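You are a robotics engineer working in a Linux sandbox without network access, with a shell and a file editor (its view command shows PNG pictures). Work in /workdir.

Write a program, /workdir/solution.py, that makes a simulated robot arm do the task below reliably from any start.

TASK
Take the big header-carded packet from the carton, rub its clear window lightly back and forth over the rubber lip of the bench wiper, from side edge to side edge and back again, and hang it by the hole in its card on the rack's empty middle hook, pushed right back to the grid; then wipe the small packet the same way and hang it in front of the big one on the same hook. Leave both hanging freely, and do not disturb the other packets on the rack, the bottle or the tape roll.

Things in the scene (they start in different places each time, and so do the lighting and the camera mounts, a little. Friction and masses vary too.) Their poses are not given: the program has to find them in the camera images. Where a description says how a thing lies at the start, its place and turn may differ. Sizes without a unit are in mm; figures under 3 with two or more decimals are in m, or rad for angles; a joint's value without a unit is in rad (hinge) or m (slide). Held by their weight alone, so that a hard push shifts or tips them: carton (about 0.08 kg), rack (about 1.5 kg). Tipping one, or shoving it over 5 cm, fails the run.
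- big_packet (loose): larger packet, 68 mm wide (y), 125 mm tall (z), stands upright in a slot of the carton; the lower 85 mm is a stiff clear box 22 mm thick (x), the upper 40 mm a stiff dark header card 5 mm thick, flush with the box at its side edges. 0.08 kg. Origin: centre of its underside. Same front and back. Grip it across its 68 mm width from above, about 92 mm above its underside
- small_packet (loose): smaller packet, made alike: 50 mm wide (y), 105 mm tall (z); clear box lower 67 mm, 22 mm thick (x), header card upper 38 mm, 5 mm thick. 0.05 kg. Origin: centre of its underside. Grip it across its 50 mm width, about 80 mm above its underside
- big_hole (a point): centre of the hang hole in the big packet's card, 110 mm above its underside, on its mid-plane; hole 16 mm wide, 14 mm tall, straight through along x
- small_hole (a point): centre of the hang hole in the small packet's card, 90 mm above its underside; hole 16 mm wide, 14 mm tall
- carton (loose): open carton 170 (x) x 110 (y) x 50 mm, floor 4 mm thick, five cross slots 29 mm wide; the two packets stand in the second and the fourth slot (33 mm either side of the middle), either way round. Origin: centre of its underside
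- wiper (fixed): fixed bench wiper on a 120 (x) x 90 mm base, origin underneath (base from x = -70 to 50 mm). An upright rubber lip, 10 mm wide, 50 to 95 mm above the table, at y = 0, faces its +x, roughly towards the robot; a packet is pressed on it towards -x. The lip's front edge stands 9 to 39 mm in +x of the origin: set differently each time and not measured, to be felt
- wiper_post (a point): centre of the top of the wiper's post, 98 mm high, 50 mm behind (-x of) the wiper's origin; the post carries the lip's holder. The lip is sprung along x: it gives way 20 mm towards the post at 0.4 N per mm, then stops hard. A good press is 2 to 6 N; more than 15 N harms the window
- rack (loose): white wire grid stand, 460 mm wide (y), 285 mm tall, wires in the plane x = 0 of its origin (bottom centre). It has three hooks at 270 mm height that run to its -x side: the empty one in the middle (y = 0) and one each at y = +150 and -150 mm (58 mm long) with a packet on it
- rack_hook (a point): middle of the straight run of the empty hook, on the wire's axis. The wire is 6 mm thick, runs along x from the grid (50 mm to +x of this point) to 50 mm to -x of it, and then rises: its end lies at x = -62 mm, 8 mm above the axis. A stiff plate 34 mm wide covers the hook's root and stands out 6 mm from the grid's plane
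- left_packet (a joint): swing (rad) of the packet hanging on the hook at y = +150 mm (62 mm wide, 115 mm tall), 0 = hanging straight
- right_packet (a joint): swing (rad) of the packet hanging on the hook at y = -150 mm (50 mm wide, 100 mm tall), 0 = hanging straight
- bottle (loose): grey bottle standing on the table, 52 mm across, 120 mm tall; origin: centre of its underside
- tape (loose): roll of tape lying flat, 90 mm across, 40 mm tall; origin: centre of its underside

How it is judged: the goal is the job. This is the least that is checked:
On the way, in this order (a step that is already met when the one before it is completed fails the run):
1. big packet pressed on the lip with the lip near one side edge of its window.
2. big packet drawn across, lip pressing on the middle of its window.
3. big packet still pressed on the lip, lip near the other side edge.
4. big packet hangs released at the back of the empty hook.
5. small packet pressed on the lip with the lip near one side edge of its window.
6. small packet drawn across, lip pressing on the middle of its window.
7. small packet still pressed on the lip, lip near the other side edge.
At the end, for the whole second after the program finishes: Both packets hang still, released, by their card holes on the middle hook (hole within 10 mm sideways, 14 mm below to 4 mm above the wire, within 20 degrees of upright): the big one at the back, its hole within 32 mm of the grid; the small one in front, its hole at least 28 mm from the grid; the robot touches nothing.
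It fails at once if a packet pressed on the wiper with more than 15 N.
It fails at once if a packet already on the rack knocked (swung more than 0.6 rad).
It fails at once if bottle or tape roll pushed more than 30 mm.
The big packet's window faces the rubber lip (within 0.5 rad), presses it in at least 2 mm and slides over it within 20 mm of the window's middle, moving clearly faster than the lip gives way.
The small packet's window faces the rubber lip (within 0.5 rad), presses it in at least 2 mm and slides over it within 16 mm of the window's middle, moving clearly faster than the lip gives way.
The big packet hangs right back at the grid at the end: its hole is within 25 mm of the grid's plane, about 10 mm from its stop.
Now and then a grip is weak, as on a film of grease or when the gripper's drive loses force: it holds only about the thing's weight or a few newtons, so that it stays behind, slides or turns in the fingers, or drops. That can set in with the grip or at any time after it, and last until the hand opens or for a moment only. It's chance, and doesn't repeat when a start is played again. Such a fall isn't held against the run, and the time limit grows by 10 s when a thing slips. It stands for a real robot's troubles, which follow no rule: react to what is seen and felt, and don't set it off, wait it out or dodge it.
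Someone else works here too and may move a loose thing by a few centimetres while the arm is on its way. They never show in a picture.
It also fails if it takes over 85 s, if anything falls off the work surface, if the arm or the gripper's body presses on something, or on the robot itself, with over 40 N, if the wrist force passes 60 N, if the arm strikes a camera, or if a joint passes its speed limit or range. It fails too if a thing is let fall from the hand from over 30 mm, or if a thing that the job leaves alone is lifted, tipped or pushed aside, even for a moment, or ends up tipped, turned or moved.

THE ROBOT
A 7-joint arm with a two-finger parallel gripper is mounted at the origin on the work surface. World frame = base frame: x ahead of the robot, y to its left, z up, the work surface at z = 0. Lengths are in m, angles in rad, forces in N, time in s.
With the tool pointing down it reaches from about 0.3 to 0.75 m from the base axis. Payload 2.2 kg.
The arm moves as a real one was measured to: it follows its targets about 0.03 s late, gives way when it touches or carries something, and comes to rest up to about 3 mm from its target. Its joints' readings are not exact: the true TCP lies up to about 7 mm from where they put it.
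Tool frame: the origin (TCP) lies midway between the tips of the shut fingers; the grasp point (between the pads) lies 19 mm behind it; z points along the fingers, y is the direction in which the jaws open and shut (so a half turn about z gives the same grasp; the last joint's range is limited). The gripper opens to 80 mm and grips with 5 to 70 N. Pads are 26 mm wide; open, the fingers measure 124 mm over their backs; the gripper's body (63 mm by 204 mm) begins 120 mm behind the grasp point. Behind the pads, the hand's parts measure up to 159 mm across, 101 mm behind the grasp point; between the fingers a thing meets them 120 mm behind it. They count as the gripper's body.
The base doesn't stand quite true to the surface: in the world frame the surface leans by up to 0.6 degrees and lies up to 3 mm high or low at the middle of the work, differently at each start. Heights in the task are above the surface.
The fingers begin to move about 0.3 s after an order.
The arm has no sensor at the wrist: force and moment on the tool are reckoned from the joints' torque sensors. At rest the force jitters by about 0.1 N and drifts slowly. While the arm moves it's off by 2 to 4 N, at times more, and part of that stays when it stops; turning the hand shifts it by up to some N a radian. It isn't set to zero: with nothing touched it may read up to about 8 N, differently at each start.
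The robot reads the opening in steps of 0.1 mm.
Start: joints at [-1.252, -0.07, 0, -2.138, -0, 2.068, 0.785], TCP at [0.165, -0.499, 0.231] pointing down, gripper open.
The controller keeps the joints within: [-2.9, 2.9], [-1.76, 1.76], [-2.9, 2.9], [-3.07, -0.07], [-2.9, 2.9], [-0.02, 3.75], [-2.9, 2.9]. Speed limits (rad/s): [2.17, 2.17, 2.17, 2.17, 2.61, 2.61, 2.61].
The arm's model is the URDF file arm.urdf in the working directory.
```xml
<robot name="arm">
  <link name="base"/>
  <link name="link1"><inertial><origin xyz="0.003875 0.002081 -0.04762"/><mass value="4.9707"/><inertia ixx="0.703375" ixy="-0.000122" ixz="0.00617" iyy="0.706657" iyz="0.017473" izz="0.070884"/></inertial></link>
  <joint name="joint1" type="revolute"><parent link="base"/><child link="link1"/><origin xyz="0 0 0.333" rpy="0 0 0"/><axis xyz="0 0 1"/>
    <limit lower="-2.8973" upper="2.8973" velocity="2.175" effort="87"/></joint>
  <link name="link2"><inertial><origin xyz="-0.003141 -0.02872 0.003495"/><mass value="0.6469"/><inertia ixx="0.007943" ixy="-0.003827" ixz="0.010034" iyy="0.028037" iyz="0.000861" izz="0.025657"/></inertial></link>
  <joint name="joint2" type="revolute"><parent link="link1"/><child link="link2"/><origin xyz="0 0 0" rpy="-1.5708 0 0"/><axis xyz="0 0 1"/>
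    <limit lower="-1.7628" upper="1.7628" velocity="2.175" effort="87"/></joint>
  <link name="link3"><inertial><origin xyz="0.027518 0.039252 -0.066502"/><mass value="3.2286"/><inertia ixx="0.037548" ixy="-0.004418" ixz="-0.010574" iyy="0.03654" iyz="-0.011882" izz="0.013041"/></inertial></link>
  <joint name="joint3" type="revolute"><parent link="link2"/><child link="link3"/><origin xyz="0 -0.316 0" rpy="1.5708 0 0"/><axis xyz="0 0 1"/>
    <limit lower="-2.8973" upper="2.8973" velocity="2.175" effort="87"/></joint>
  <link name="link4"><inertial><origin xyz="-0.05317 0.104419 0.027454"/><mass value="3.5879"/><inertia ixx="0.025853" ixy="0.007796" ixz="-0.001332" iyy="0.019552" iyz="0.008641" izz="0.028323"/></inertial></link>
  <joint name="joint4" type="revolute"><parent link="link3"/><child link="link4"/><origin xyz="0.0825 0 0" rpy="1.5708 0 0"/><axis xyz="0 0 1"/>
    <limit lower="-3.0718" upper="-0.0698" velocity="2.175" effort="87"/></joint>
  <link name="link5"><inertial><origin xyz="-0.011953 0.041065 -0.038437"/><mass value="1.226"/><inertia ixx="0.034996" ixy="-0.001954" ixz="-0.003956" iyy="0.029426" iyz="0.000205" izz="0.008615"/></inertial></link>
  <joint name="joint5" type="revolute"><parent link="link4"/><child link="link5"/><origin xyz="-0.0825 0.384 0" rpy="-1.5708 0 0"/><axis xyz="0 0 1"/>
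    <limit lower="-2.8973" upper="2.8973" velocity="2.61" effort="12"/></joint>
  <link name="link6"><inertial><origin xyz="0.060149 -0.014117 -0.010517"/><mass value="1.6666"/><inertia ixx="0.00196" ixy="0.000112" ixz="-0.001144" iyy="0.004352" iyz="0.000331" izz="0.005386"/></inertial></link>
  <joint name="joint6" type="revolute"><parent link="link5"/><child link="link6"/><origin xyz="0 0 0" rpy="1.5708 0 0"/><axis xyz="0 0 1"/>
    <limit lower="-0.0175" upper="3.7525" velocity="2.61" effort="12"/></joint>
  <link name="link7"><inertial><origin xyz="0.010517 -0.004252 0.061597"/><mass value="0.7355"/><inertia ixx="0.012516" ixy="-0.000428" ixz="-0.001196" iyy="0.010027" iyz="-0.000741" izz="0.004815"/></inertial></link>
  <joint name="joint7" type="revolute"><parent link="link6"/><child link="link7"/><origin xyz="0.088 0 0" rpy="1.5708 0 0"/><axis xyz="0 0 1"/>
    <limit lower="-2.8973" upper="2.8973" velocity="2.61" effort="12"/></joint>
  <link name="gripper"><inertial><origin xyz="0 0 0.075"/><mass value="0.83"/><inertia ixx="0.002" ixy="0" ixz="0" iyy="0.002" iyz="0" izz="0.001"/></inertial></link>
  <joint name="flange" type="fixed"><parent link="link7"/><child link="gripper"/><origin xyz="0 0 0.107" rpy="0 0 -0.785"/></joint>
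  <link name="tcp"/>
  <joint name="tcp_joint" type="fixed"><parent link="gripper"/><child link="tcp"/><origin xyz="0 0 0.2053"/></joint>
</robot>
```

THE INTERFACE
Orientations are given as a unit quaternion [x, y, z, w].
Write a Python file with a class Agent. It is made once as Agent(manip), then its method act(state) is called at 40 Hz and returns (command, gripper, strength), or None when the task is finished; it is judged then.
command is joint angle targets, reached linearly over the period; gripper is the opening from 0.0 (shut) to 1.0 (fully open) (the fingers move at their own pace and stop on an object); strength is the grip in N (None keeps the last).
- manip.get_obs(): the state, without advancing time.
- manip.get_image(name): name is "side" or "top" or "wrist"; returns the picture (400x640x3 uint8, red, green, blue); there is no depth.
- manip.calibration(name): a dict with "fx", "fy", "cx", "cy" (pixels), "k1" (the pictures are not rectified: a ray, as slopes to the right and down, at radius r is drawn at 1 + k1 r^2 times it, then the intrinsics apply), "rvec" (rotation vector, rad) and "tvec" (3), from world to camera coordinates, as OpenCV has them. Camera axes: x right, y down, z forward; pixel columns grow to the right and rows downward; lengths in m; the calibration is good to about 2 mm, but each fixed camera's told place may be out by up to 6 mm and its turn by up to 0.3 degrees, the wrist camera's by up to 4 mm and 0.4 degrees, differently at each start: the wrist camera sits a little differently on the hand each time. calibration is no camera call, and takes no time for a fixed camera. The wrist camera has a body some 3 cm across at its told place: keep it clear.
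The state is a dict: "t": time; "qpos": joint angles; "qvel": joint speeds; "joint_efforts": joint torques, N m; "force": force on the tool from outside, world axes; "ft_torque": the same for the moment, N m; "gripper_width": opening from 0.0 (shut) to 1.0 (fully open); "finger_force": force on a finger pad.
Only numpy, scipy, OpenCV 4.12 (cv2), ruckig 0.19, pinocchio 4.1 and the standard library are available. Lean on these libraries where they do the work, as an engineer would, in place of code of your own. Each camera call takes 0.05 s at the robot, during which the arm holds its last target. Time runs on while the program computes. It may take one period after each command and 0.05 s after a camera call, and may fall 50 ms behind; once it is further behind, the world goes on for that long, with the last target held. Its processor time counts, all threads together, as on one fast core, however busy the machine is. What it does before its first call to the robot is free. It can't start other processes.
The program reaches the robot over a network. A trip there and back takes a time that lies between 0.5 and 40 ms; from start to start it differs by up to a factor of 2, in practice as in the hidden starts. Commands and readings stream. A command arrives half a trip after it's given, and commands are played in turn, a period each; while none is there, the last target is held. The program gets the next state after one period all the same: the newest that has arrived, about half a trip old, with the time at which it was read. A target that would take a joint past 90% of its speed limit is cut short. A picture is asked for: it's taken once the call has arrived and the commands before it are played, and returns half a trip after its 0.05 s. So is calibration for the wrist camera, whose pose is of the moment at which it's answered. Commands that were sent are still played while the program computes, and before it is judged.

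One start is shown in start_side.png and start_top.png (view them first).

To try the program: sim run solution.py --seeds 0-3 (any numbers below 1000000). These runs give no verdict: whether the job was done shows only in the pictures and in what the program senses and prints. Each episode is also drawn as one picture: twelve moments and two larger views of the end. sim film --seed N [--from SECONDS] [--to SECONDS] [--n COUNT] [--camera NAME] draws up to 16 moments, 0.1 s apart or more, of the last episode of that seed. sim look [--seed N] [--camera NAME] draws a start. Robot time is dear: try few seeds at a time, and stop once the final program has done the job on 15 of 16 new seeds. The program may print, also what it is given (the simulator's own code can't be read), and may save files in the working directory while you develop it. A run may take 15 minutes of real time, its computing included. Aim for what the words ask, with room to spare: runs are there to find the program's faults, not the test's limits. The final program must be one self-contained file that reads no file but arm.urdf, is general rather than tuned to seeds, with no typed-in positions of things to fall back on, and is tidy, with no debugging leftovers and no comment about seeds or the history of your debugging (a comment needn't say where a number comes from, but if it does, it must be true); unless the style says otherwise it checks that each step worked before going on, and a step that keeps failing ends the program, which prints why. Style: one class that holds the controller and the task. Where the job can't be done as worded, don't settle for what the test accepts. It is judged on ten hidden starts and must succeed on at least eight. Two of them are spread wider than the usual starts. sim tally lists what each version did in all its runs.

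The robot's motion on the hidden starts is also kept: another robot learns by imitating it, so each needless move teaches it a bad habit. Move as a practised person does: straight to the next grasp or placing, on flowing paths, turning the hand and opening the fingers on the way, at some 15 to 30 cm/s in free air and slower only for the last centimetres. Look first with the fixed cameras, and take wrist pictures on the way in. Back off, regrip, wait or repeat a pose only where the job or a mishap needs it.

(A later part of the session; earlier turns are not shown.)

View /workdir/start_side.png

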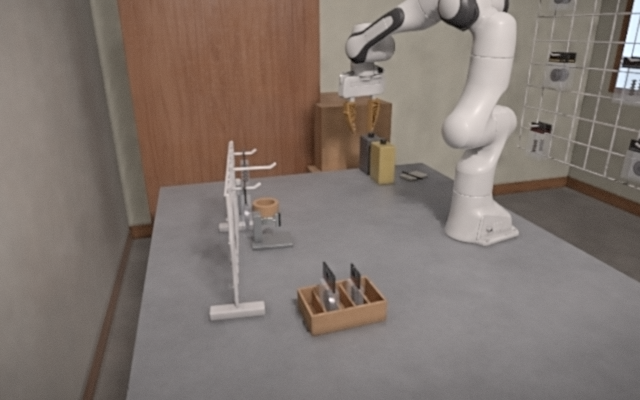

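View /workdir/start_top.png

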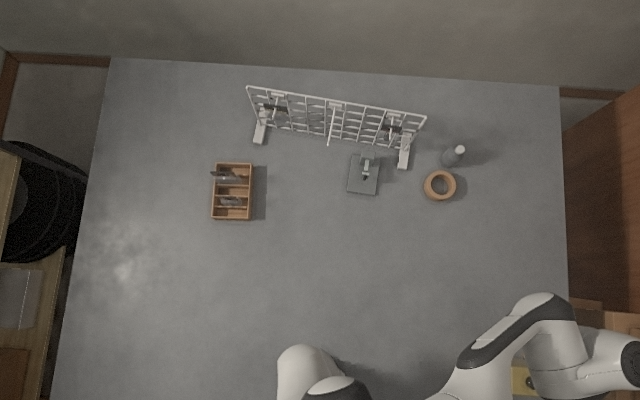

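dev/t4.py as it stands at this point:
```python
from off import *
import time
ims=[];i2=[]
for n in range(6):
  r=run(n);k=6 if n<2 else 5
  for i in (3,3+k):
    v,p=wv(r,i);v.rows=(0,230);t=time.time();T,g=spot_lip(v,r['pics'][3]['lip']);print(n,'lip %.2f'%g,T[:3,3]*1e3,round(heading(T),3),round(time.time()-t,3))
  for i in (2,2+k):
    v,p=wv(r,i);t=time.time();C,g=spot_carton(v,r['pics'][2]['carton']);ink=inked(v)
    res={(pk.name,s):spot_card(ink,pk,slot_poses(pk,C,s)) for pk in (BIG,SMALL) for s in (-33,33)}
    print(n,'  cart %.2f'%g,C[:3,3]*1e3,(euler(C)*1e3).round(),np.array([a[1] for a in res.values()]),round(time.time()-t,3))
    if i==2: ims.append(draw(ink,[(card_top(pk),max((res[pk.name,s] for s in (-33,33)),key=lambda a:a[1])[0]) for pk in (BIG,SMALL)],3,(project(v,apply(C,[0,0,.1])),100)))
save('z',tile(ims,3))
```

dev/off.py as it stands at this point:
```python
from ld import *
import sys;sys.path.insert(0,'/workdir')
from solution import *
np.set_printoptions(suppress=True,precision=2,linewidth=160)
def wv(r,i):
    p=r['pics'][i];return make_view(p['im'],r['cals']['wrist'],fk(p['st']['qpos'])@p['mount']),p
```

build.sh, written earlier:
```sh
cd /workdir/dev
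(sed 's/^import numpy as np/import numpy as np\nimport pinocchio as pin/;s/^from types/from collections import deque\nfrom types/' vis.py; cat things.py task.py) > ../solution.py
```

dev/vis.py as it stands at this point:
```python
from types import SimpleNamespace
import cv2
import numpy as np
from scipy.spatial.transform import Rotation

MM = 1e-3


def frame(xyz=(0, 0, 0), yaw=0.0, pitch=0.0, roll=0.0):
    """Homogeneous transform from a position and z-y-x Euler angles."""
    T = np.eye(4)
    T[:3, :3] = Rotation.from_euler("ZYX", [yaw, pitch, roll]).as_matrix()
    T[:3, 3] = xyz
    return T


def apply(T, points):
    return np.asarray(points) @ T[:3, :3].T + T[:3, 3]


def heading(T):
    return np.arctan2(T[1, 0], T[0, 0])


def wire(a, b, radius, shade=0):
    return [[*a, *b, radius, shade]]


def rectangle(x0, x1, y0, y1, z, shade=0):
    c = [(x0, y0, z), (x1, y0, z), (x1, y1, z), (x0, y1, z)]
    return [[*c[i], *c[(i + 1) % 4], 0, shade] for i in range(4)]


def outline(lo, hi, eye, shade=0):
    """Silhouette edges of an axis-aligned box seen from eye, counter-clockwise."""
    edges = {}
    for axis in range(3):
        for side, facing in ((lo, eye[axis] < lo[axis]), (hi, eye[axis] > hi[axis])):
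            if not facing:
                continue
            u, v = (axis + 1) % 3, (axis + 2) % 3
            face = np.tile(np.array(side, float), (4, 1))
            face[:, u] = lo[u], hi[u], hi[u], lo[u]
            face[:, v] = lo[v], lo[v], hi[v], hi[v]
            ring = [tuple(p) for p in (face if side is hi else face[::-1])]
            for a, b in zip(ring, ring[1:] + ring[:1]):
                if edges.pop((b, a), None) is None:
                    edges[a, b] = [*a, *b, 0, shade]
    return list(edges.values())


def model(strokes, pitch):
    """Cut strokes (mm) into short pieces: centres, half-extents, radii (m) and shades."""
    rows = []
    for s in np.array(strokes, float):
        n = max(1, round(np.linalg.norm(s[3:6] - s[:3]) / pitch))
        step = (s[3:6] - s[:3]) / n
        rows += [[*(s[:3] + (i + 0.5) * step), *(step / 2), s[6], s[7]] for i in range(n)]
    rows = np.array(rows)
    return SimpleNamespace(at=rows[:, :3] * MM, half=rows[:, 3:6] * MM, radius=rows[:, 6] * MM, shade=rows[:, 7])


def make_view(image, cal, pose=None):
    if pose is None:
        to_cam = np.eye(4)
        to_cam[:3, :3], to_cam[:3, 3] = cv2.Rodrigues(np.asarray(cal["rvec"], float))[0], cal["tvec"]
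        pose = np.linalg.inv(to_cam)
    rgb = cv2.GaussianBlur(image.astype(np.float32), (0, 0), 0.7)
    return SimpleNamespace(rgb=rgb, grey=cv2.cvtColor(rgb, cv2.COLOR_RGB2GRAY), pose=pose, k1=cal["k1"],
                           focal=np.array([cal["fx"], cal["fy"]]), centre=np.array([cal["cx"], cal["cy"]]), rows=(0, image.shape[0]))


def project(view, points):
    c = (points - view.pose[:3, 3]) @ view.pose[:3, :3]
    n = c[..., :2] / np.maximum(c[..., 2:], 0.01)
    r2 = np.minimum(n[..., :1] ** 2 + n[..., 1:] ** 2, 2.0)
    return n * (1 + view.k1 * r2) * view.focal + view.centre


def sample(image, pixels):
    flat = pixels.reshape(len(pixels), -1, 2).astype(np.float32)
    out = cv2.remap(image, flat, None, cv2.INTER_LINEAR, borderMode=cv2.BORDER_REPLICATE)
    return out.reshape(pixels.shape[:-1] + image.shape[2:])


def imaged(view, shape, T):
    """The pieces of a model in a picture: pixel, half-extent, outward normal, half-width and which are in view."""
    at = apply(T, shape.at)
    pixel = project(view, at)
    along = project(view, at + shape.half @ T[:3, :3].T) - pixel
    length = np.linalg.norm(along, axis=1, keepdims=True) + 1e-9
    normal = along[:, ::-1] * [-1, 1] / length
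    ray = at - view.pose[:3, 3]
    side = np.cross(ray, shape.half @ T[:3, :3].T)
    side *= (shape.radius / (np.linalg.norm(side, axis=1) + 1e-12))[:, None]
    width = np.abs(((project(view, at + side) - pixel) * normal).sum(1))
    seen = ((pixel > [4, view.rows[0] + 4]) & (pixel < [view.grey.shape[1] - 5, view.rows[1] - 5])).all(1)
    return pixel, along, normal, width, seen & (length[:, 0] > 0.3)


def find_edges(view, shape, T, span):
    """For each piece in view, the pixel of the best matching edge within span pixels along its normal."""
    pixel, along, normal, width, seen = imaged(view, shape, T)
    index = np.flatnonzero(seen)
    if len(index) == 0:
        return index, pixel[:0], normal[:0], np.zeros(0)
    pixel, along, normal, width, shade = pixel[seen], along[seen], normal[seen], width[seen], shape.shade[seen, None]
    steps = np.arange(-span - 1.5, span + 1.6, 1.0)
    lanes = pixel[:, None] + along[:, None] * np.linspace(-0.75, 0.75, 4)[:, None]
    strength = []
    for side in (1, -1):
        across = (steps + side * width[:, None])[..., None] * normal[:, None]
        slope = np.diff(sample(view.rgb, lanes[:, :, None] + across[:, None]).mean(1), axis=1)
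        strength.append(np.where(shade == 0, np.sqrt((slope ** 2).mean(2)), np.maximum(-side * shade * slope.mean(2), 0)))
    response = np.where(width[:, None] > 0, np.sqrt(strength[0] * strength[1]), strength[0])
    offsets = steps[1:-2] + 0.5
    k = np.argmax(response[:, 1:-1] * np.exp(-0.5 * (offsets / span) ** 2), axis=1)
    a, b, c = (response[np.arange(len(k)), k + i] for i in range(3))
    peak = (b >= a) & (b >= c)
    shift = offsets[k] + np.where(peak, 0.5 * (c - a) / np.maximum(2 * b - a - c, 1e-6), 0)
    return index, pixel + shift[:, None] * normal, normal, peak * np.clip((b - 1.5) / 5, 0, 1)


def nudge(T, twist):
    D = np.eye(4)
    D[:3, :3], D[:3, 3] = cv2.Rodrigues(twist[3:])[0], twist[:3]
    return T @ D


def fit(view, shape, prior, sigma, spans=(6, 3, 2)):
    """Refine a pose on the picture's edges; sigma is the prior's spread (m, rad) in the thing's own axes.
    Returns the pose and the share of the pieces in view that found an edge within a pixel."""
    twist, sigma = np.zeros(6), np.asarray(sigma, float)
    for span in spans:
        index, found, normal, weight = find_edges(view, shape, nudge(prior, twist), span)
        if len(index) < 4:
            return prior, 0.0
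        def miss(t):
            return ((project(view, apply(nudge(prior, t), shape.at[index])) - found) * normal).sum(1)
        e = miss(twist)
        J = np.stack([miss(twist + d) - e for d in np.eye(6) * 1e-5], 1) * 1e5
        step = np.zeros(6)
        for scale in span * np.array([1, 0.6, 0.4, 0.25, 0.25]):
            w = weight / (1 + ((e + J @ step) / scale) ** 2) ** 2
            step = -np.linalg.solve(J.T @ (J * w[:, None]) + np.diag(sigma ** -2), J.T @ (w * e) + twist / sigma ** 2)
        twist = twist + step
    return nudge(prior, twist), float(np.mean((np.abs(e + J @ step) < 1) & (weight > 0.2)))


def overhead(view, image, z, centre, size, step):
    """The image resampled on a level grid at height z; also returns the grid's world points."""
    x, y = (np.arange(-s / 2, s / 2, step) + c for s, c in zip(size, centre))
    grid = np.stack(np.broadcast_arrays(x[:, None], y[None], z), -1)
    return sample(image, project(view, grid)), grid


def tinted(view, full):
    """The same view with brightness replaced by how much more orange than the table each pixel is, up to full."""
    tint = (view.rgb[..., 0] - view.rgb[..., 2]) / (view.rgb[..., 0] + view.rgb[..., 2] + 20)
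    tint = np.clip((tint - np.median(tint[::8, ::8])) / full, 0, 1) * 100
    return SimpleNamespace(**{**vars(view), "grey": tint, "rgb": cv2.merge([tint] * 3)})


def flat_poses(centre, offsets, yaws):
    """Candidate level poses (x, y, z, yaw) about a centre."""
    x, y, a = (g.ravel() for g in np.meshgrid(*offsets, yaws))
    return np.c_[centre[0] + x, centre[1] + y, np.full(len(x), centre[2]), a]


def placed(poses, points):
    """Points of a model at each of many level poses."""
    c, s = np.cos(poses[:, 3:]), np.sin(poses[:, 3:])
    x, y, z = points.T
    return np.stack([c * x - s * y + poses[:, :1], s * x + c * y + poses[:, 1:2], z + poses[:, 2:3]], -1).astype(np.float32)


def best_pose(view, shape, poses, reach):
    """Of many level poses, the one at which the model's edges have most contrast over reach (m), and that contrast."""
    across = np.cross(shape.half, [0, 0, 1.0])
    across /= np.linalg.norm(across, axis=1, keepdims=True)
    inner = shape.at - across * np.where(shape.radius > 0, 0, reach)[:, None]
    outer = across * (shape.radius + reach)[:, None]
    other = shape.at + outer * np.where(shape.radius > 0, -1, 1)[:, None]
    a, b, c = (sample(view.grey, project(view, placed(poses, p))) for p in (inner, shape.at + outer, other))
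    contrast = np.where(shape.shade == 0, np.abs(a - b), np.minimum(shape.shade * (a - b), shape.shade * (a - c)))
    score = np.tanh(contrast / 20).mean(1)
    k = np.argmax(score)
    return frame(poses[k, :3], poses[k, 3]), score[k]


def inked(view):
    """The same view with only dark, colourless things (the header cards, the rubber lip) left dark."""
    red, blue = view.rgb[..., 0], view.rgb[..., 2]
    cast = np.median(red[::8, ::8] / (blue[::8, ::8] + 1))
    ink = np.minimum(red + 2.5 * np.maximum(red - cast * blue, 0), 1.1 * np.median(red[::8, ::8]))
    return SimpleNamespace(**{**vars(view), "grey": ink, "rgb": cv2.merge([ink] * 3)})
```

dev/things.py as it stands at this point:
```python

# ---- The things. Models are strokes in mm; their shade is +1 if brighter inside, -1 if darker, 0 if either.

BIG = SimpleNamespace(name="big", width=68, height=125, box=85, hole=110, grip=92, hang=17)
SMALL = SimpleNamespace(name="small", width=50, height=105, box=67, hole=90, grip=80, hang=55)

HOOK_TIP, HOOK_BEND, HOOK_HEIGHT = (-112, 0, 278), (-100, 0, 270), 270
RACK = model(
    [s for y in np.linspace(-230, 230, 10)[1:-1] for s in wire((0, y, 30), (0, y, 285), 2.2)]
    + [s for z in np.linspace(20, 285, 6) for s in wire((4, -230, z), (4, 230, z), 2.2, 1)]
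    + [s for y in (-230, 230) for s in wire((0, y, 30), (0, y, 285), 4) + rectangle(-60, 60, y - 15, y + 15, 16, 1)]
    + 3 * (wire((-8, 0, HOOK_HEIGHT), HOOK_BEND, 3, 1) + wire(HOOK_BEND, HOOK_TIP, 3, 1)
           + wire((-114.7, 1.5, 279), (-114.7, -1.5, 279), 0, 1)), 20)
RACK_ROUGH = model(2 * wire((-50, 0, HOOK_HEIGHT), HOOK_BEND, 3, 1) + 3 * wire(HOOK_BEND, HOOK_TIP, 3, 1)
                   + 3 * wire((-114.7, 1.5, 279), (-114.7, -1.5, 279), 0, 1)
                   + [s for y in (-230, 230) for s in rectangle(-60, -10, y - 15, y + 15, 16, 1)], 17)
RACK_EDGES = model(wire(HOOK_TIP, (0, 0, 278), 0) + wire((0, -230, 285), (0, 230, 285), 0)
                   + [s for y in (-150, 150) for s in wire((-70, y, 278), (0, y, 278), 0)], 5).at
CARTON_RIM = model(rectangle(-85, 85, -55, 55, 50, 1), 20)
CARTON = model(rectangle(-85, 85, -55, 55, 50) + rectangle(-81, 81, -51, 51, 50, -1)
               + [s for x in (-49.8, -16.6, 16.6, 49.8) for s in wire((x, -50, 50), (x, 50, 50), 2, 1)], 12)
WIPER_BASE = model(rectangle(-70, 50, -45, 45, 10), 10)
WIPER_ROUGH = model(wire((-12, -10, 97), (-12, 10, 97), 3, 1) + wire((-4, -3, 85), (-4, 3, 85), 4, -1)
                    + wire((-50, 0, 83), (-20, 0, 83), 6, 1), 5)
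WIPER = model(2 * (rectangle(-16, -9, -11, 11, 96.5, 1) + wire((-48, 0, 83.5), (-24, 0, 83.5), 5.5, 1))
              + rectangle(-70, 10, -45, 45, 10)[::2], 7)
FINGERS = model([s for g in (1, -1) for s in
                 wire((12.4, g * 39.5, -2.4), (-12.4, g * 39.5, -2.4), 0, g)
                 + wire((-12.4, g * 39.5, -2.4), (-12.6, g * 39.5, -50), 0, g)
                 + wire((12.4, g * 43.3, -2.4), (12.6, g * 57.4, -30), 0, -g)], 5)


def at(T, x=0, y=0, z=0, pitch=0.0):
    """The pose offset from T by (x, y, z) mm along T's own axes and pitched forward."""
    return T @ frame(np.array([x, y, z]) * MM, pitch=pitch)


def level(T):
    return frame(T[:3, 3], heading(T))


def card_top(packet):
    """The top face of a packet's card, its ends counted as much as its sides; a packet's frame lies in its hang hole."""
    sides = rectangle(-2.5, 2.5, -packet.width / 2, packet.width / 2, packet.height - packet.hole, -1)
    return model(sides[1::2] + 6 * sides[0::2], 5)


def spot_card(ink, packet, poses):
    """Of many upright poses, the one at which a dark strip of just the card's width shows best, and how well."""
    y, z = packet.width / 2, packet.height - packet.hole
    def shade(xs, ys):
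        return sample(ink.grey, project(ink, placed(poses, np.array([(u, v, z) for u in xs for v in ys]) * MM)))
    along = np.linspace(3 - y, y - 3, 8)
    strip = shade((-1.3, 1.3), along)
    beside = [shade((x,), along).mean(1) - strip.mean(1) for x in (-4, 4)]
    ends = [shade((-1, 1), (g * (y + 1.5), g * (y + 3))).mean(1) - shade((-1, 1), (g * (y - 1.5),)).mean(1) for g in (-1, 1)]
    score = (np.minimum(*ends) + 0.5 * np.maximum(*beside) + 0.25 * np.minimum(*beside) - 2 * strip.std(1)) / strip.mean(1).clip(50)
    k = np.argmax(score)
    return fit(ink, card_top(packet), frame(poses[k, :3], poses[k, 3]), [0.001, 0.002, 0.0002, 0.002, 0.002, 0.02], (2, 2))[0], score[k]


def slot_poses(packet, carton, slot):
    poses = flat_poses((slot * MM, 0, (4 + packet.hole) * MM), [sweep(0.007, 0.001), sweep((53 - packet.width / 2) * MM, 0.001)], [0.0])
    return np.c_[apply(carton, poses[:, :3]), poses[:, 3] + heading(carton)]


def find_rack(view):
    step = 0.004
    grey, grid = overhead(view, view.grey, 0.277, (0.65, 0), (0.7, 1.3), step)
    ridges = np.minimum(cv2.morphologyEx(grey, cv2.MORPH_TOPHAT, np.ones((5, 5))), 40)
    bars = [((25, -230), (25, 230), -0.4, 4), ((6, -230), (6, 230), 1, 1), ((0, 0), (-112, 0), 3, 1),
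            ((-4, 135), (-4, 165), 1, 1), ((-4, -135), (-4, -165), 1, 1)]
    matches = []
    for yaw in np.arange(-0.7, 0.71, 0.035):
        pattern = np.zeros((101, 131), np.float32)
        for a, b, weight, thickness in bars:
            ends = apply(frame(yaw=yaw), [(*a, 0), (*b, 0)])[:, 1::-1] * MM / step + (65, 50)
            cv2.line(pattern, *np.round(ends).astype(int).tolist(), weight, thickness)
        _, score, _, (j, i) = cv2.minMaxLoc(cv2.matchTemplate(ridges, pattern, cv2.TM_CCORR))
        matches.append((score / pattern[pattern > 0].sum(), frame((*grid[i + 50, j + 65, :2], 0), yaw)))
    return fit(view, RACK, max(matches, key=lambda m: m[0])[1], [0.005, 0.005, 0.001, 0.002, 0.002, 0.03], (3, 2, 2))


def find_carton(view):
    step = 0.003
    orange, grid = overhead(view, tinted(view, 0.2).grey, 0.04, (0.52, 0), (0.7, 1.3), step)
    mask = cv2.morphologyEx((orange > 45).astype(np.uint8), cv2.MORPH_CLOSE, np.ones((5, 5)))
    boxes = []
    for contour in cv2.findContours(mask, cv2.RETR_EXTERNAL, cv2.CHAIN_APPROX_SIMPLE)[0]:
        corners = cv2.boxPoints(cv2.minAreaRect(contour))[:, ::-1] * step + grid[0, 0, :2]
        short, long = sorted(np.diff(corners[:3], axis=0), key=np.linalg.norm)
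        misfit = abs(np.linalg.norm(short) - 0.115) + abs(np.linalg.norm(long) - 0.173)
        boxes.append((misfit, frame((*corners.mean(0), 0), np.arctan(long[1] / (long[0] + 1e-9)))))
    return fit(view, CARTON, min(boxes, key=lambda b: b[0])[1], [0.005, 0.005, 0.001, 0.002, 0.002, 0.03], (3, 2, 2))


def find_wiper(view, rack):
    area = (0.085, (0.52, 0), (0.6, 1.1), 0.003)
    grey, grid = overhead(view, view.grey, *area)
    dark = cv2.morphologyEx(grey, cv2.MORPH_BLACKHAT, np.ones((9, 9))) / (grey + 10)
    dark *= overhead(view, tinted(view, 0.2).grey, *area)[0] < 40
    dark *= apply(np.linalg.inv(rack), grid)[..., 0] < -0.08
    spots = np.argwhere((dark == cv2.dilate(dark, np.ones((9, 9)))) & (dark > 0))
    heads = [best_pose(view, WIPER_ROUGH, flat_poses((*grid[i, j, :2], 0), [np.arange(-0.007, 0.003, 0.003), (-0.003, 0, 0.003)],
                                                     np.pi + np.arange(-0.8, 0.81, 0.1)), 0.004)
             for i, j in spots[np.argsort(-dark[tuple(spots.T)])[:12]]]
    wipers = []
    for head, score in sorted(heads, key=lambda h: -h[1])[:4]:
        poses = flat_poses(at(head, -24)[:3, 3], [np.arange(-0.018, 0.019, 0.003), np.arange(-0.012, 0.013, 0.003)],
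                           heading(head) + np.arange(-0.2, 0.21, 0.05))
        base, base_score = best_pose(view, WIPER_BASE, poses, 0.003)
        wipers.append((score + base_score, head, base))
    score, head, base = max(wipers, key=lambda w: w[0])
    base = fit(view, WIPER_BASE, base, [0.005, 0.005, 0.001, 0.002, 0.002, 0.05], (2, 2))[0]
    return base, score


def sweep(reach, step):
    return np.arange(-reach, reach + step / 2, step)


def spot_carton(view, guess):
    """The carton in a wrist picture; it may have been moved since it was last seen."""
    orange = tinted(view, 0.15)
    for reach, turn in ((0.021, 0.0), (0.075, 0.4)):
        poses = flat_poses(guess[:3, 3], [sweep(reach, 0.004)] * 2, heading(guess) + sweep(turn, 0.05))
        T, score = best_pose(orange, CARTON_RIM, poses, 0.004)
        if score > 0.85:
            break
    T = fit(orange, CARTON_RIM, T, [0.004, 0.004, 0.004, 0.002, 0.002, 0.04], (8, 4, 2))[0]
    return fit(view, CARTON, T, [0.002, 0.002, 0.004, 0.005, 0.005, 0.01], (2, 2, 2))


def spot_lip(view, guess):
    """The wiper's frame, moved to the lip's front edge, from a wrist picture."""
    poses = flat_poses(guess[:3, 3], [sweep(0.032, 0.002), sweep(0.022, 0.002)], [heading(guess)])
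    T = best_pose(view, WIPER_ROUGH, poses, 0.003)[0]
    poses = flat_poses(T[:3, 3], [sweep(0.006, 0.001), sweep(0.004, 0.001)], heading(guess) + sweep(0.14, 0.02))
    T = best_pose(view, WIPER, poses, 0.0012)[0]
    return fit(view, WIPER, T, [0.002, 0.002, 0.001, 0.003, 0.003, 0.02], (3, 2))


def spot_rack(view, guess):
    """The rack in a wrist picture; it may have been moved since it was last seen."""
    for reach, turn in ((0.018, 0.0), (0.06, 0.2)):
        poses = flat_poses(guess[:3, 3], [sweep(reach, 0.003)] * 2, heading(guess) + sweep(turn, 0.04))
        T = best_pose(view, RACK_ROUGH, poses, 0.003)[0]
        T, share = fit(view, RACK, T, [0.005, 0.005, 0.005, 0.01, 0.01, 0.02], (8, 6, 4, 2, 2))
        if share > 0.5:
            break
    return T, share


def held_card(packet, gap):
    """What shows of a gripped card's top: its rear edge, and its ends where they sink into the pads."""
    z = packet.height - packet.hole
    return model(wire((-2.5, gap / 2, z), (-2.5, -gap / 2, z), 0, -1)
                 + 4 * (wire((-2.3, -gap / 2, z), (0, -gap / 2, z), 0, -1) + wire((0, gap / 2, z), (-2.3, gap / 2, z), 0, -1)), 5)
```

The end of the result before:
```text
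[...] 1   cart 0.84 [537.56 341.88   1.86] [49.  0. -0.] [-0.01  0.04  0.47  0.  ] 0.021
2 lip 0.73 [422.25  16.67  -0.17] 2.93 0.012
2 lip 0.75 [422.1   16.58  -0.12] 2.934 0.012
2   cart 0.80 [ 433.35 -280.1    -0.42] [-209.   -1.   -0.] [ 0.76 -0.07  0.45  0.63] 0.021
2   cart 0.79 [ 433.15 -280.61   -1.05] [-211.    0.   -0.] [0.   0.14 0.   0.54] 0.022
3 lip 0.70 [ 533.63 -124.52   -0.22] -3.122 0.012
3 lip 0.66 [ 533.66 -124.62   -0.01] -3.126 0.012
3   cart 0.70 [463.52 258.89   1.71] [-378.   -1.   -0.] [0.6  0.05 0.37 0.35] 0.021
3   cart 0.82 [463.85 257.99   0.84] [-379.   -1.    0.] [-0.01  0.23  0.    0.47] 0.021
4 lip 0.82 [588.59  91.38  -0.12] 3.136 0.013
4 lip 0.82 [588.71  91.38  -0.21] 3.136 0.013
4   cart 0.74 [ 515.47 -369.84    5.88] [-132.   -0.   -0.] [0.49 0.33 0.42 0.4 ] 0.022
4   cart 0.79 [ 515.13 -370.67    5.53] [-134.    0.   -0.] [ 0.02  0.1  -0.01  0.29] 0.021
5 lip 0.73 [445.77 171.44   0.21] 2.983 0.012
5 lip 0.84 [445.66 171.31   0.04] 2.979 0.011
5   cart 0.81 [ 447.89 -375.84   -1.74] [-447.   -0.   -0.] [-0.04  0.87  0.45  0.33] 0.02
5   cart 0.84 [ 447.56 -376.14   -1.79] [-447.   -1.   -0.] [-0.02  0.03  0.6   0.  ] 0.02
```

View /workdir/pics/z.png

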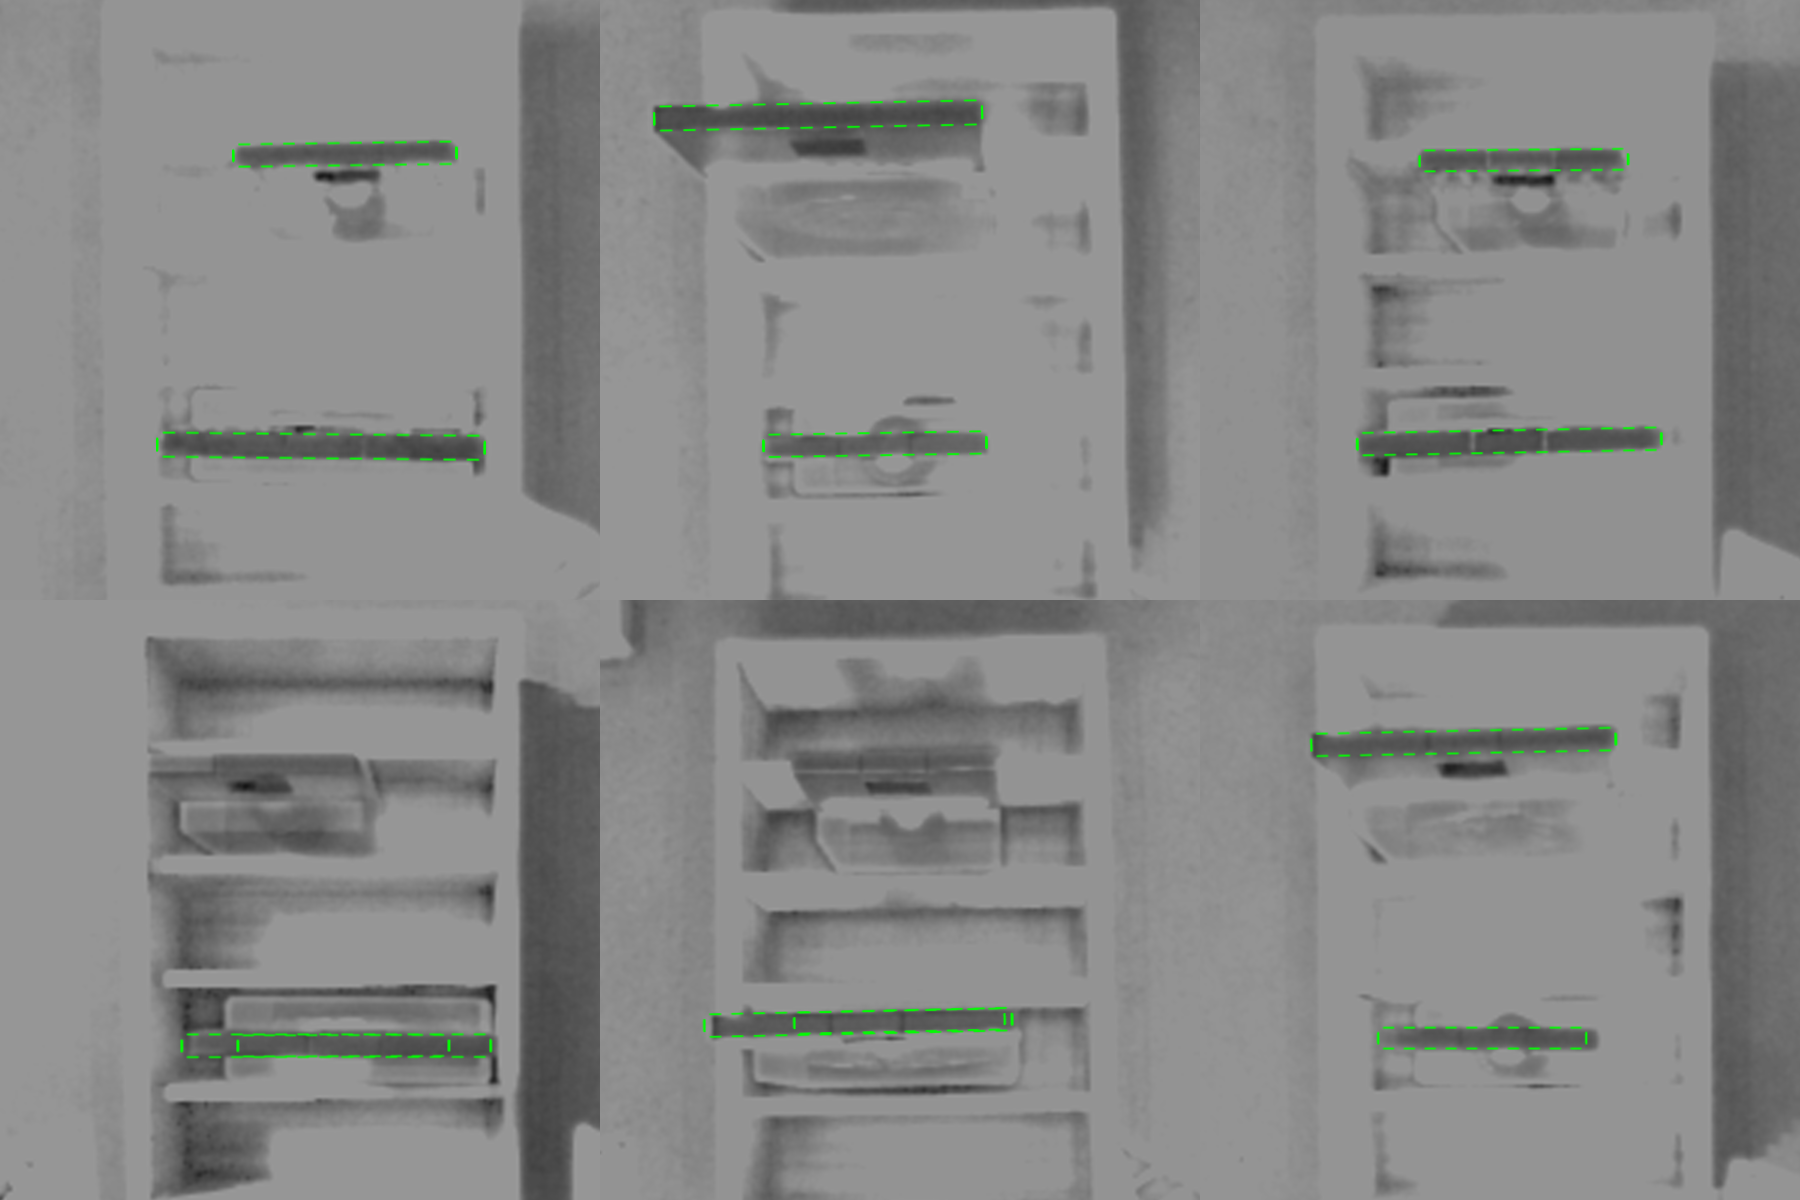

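```bash
cd /workdir/dev; python3 - <<'E'
s=open('vis.py').read()
s=s.replace("red + 2.5 * np.maximum(red - cast * blue, 0)","red + 500 * np.maximum((red - cast * blue) / (red + blue + 20) - 0.01, 0)")
open('vis.py','w').write(s)
s=open('things.py').read()
a=s.index('def held_card')
s=s[:a]+'''def spot_held(ink, packet, hand, hold, gap):
    """Where the top of a gripped card shows between the pads: its shift (mm) from where hold puts it, and a score."""
    z = packet.height - packet.hole
    sunk = apply(hold, np.array([-2.5, 0, z]) * MM)[0] < 0.013
    y = (gap - 0.3 if sunk else packet.width) / 2
    shape = model(wire((-2.5, y, z), (-2.5, -y, z), 0, -1)
                  + 4 * (wire((-2.3, -y, z), (-0.8, -y, z), 0, -1) + wire((-0.8, y, z), (-2.3, y, z), 0, -1)), 7)
    local = SimpleNamespace(**{**vars(ink), "pose": np.linalg.inv(hand @ hold) @ ink.pose})
    poses = np.array([(x, 0, z, 0) for x in sweep(0.012, 0.0006) for z in sweep(0.014, 0.001)])
    T = best_pose(local, shape, poses, 0.0008)[0]
    T, share = fit(local, shape, T, [0.002, 0.001, 0.003, 0.001, 0.001, 0.02], (3, 2))
    return T[:3, 3] / MM, share, shape, hand @ hold @ T


'''
open('things.py','w').write(s)
E
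sh build.sh; python3 t4.py | grep cart; cat > t5.py <<'E'
from off import *
import time
ims=[]
for n in range(2,6):
  r=run(n)
  for i,pk in ((3,BIG),(4,BIG),(5,BIG),(8,SMALL),(9,SMALL),(10,SMALL)):
    v,p=wv(r,i);t=time.time();ink=inked(v);hold=r['pics'][3 if pk is BIG else 8]['hold'];d,g,sh,T=spot_held(ink,pk,fk(p['st']['qpos']),hold,p['st']['gripper_width']*80);print(n,i,d,g,round(time.time()-t,3))
    if i in (4,9): ims.append(draw(ink,[(sh,T)],4)[215*4:300*4,170*4:390*4])
save('z2',tile(ims,2))
E
python3 t5.py
```

View /workdir/pics/z.png

View /workdir/pics/z2.png

```text
0   cart 0.87 [ 470.96 -377.14    2.97] [197.  -1.  -0.] [0.66 0.   0.4  0.58] 0.024
0   cart 0.75 [ 471.43 -377.94    3.25] [191.   1.  -0.] [ 0.   -0.01  0.    0.61] 0.025
1   cart 0.78 [537.93 341.54   1.82] [49.  0. -0.] [-0.01  1.18  0.6   0.46] 0.024
1   cart 0.84 [537.56 341.88   1.86] [49.  0. -0.] [-0.02  0.    0.51  0.  ] 0.025
2   cart 0.80 [ 433.35 -280.1    -0.42] [-209.   -1.   -0.] [0.8  0.   0.44 0.56] 0.023
2   cart 0.79 [ 433.15 -280.61   -1.05] [-211.    0.   -0.] [ 0.   -0.07  0.    0.68] 0.025
3   cart 0.70 [463.52 258.89   1.71] [-378.   -1.   -0.] [0.78 0.   0.34 0.62] 0.025
3   cart 0.82 [463.85 257.99   0.84] [-379.   -1.    0.] [ 0.   -0.17  0.    0.64] 0.025
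4   cart 0.74 [ 515.47 -369.84    5.88] [-132.   -0.   -0.] [0.89 0.03 0.44 0.6 ] 0.025
4   cart 0.79 [ 515.13 -370.67    5.53] [-134.    0.   -0.] [ 0.   -0.05  0.    0.56] 0.025
5   cart 0.81 [ 447.89 -375.84   -1.74] [-447.   -0.   -0.] [-0.    0.9   0.72  0.36] 0.025
5   cart 0.84 [ 447.56 -376.14   -1.79] [-447.   -1.   -0.] [-0.01  0.    0.77  0.  ] 0.026
2 3 [-1.43  0.78 -5.2 ] 1.0 0.01
2 4 [ -3.54   0.12 -14.13] 1.0 0.007
2 5 [-1.27  0.78 -4.02] 1.0 0.007
2 8 [-1.41  0.73 -4.95] 0.9333333333333333 0.006
2 9 [-1.72  0.79 -6.1 ] 1.0 0.006
2 10 [-1.59  0.75 -5.67] 0.9333333333333333 0.007
3 3 [-0.78  0.32 -4.04] 1.0 0.007
3 4 [-0.74  0.36 -4.05] 1.0 0.007
3 5 [-0.81  0.39 -4.24] 1.0 0.007
3 8 [-1.38  0.48 -5.32] 1.0 0.007
3 9 [-1.55  0.48 -6.46] 1.0 0.007
3 10 [-1.25  0.48 -4.68] 1.0 0.007
4 3 [-0.06  0.01  1.24] 0.7647058823529411 0.007
4 4 [-0.29  0.91 -1.17] 0.9411764705882353 0.006
4 5 [-0.21  1.02 -1.2 ] 0.9411764705882353 0.006
4 8 [-0.72  1.27  9.89] 0.7333333333333333 0.006
4 9 [-0.92  1.09  8.61] 1.0 0.006
4 10 [-0.91  1.04  8.85] 0.9333333333333333 0.006
5 3 [-0.77  0.67 -2.45] 0.8823529411764706 0.006
5 4 [-0.59  0.17 -1.49] 0.7647058823529411 0.006
5 5 [-0.99  0.79 -3.38] 0.9411764705882353 0.007
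5 8 [-0.66  0.2  -1.74] 0.7333333333333333 0.006
5 9 [-0.92  0.65 -2.99] 0.7333333333333333 0.006
5 10 [-0.58  0.98 -1.25] 1.0 0.006
```

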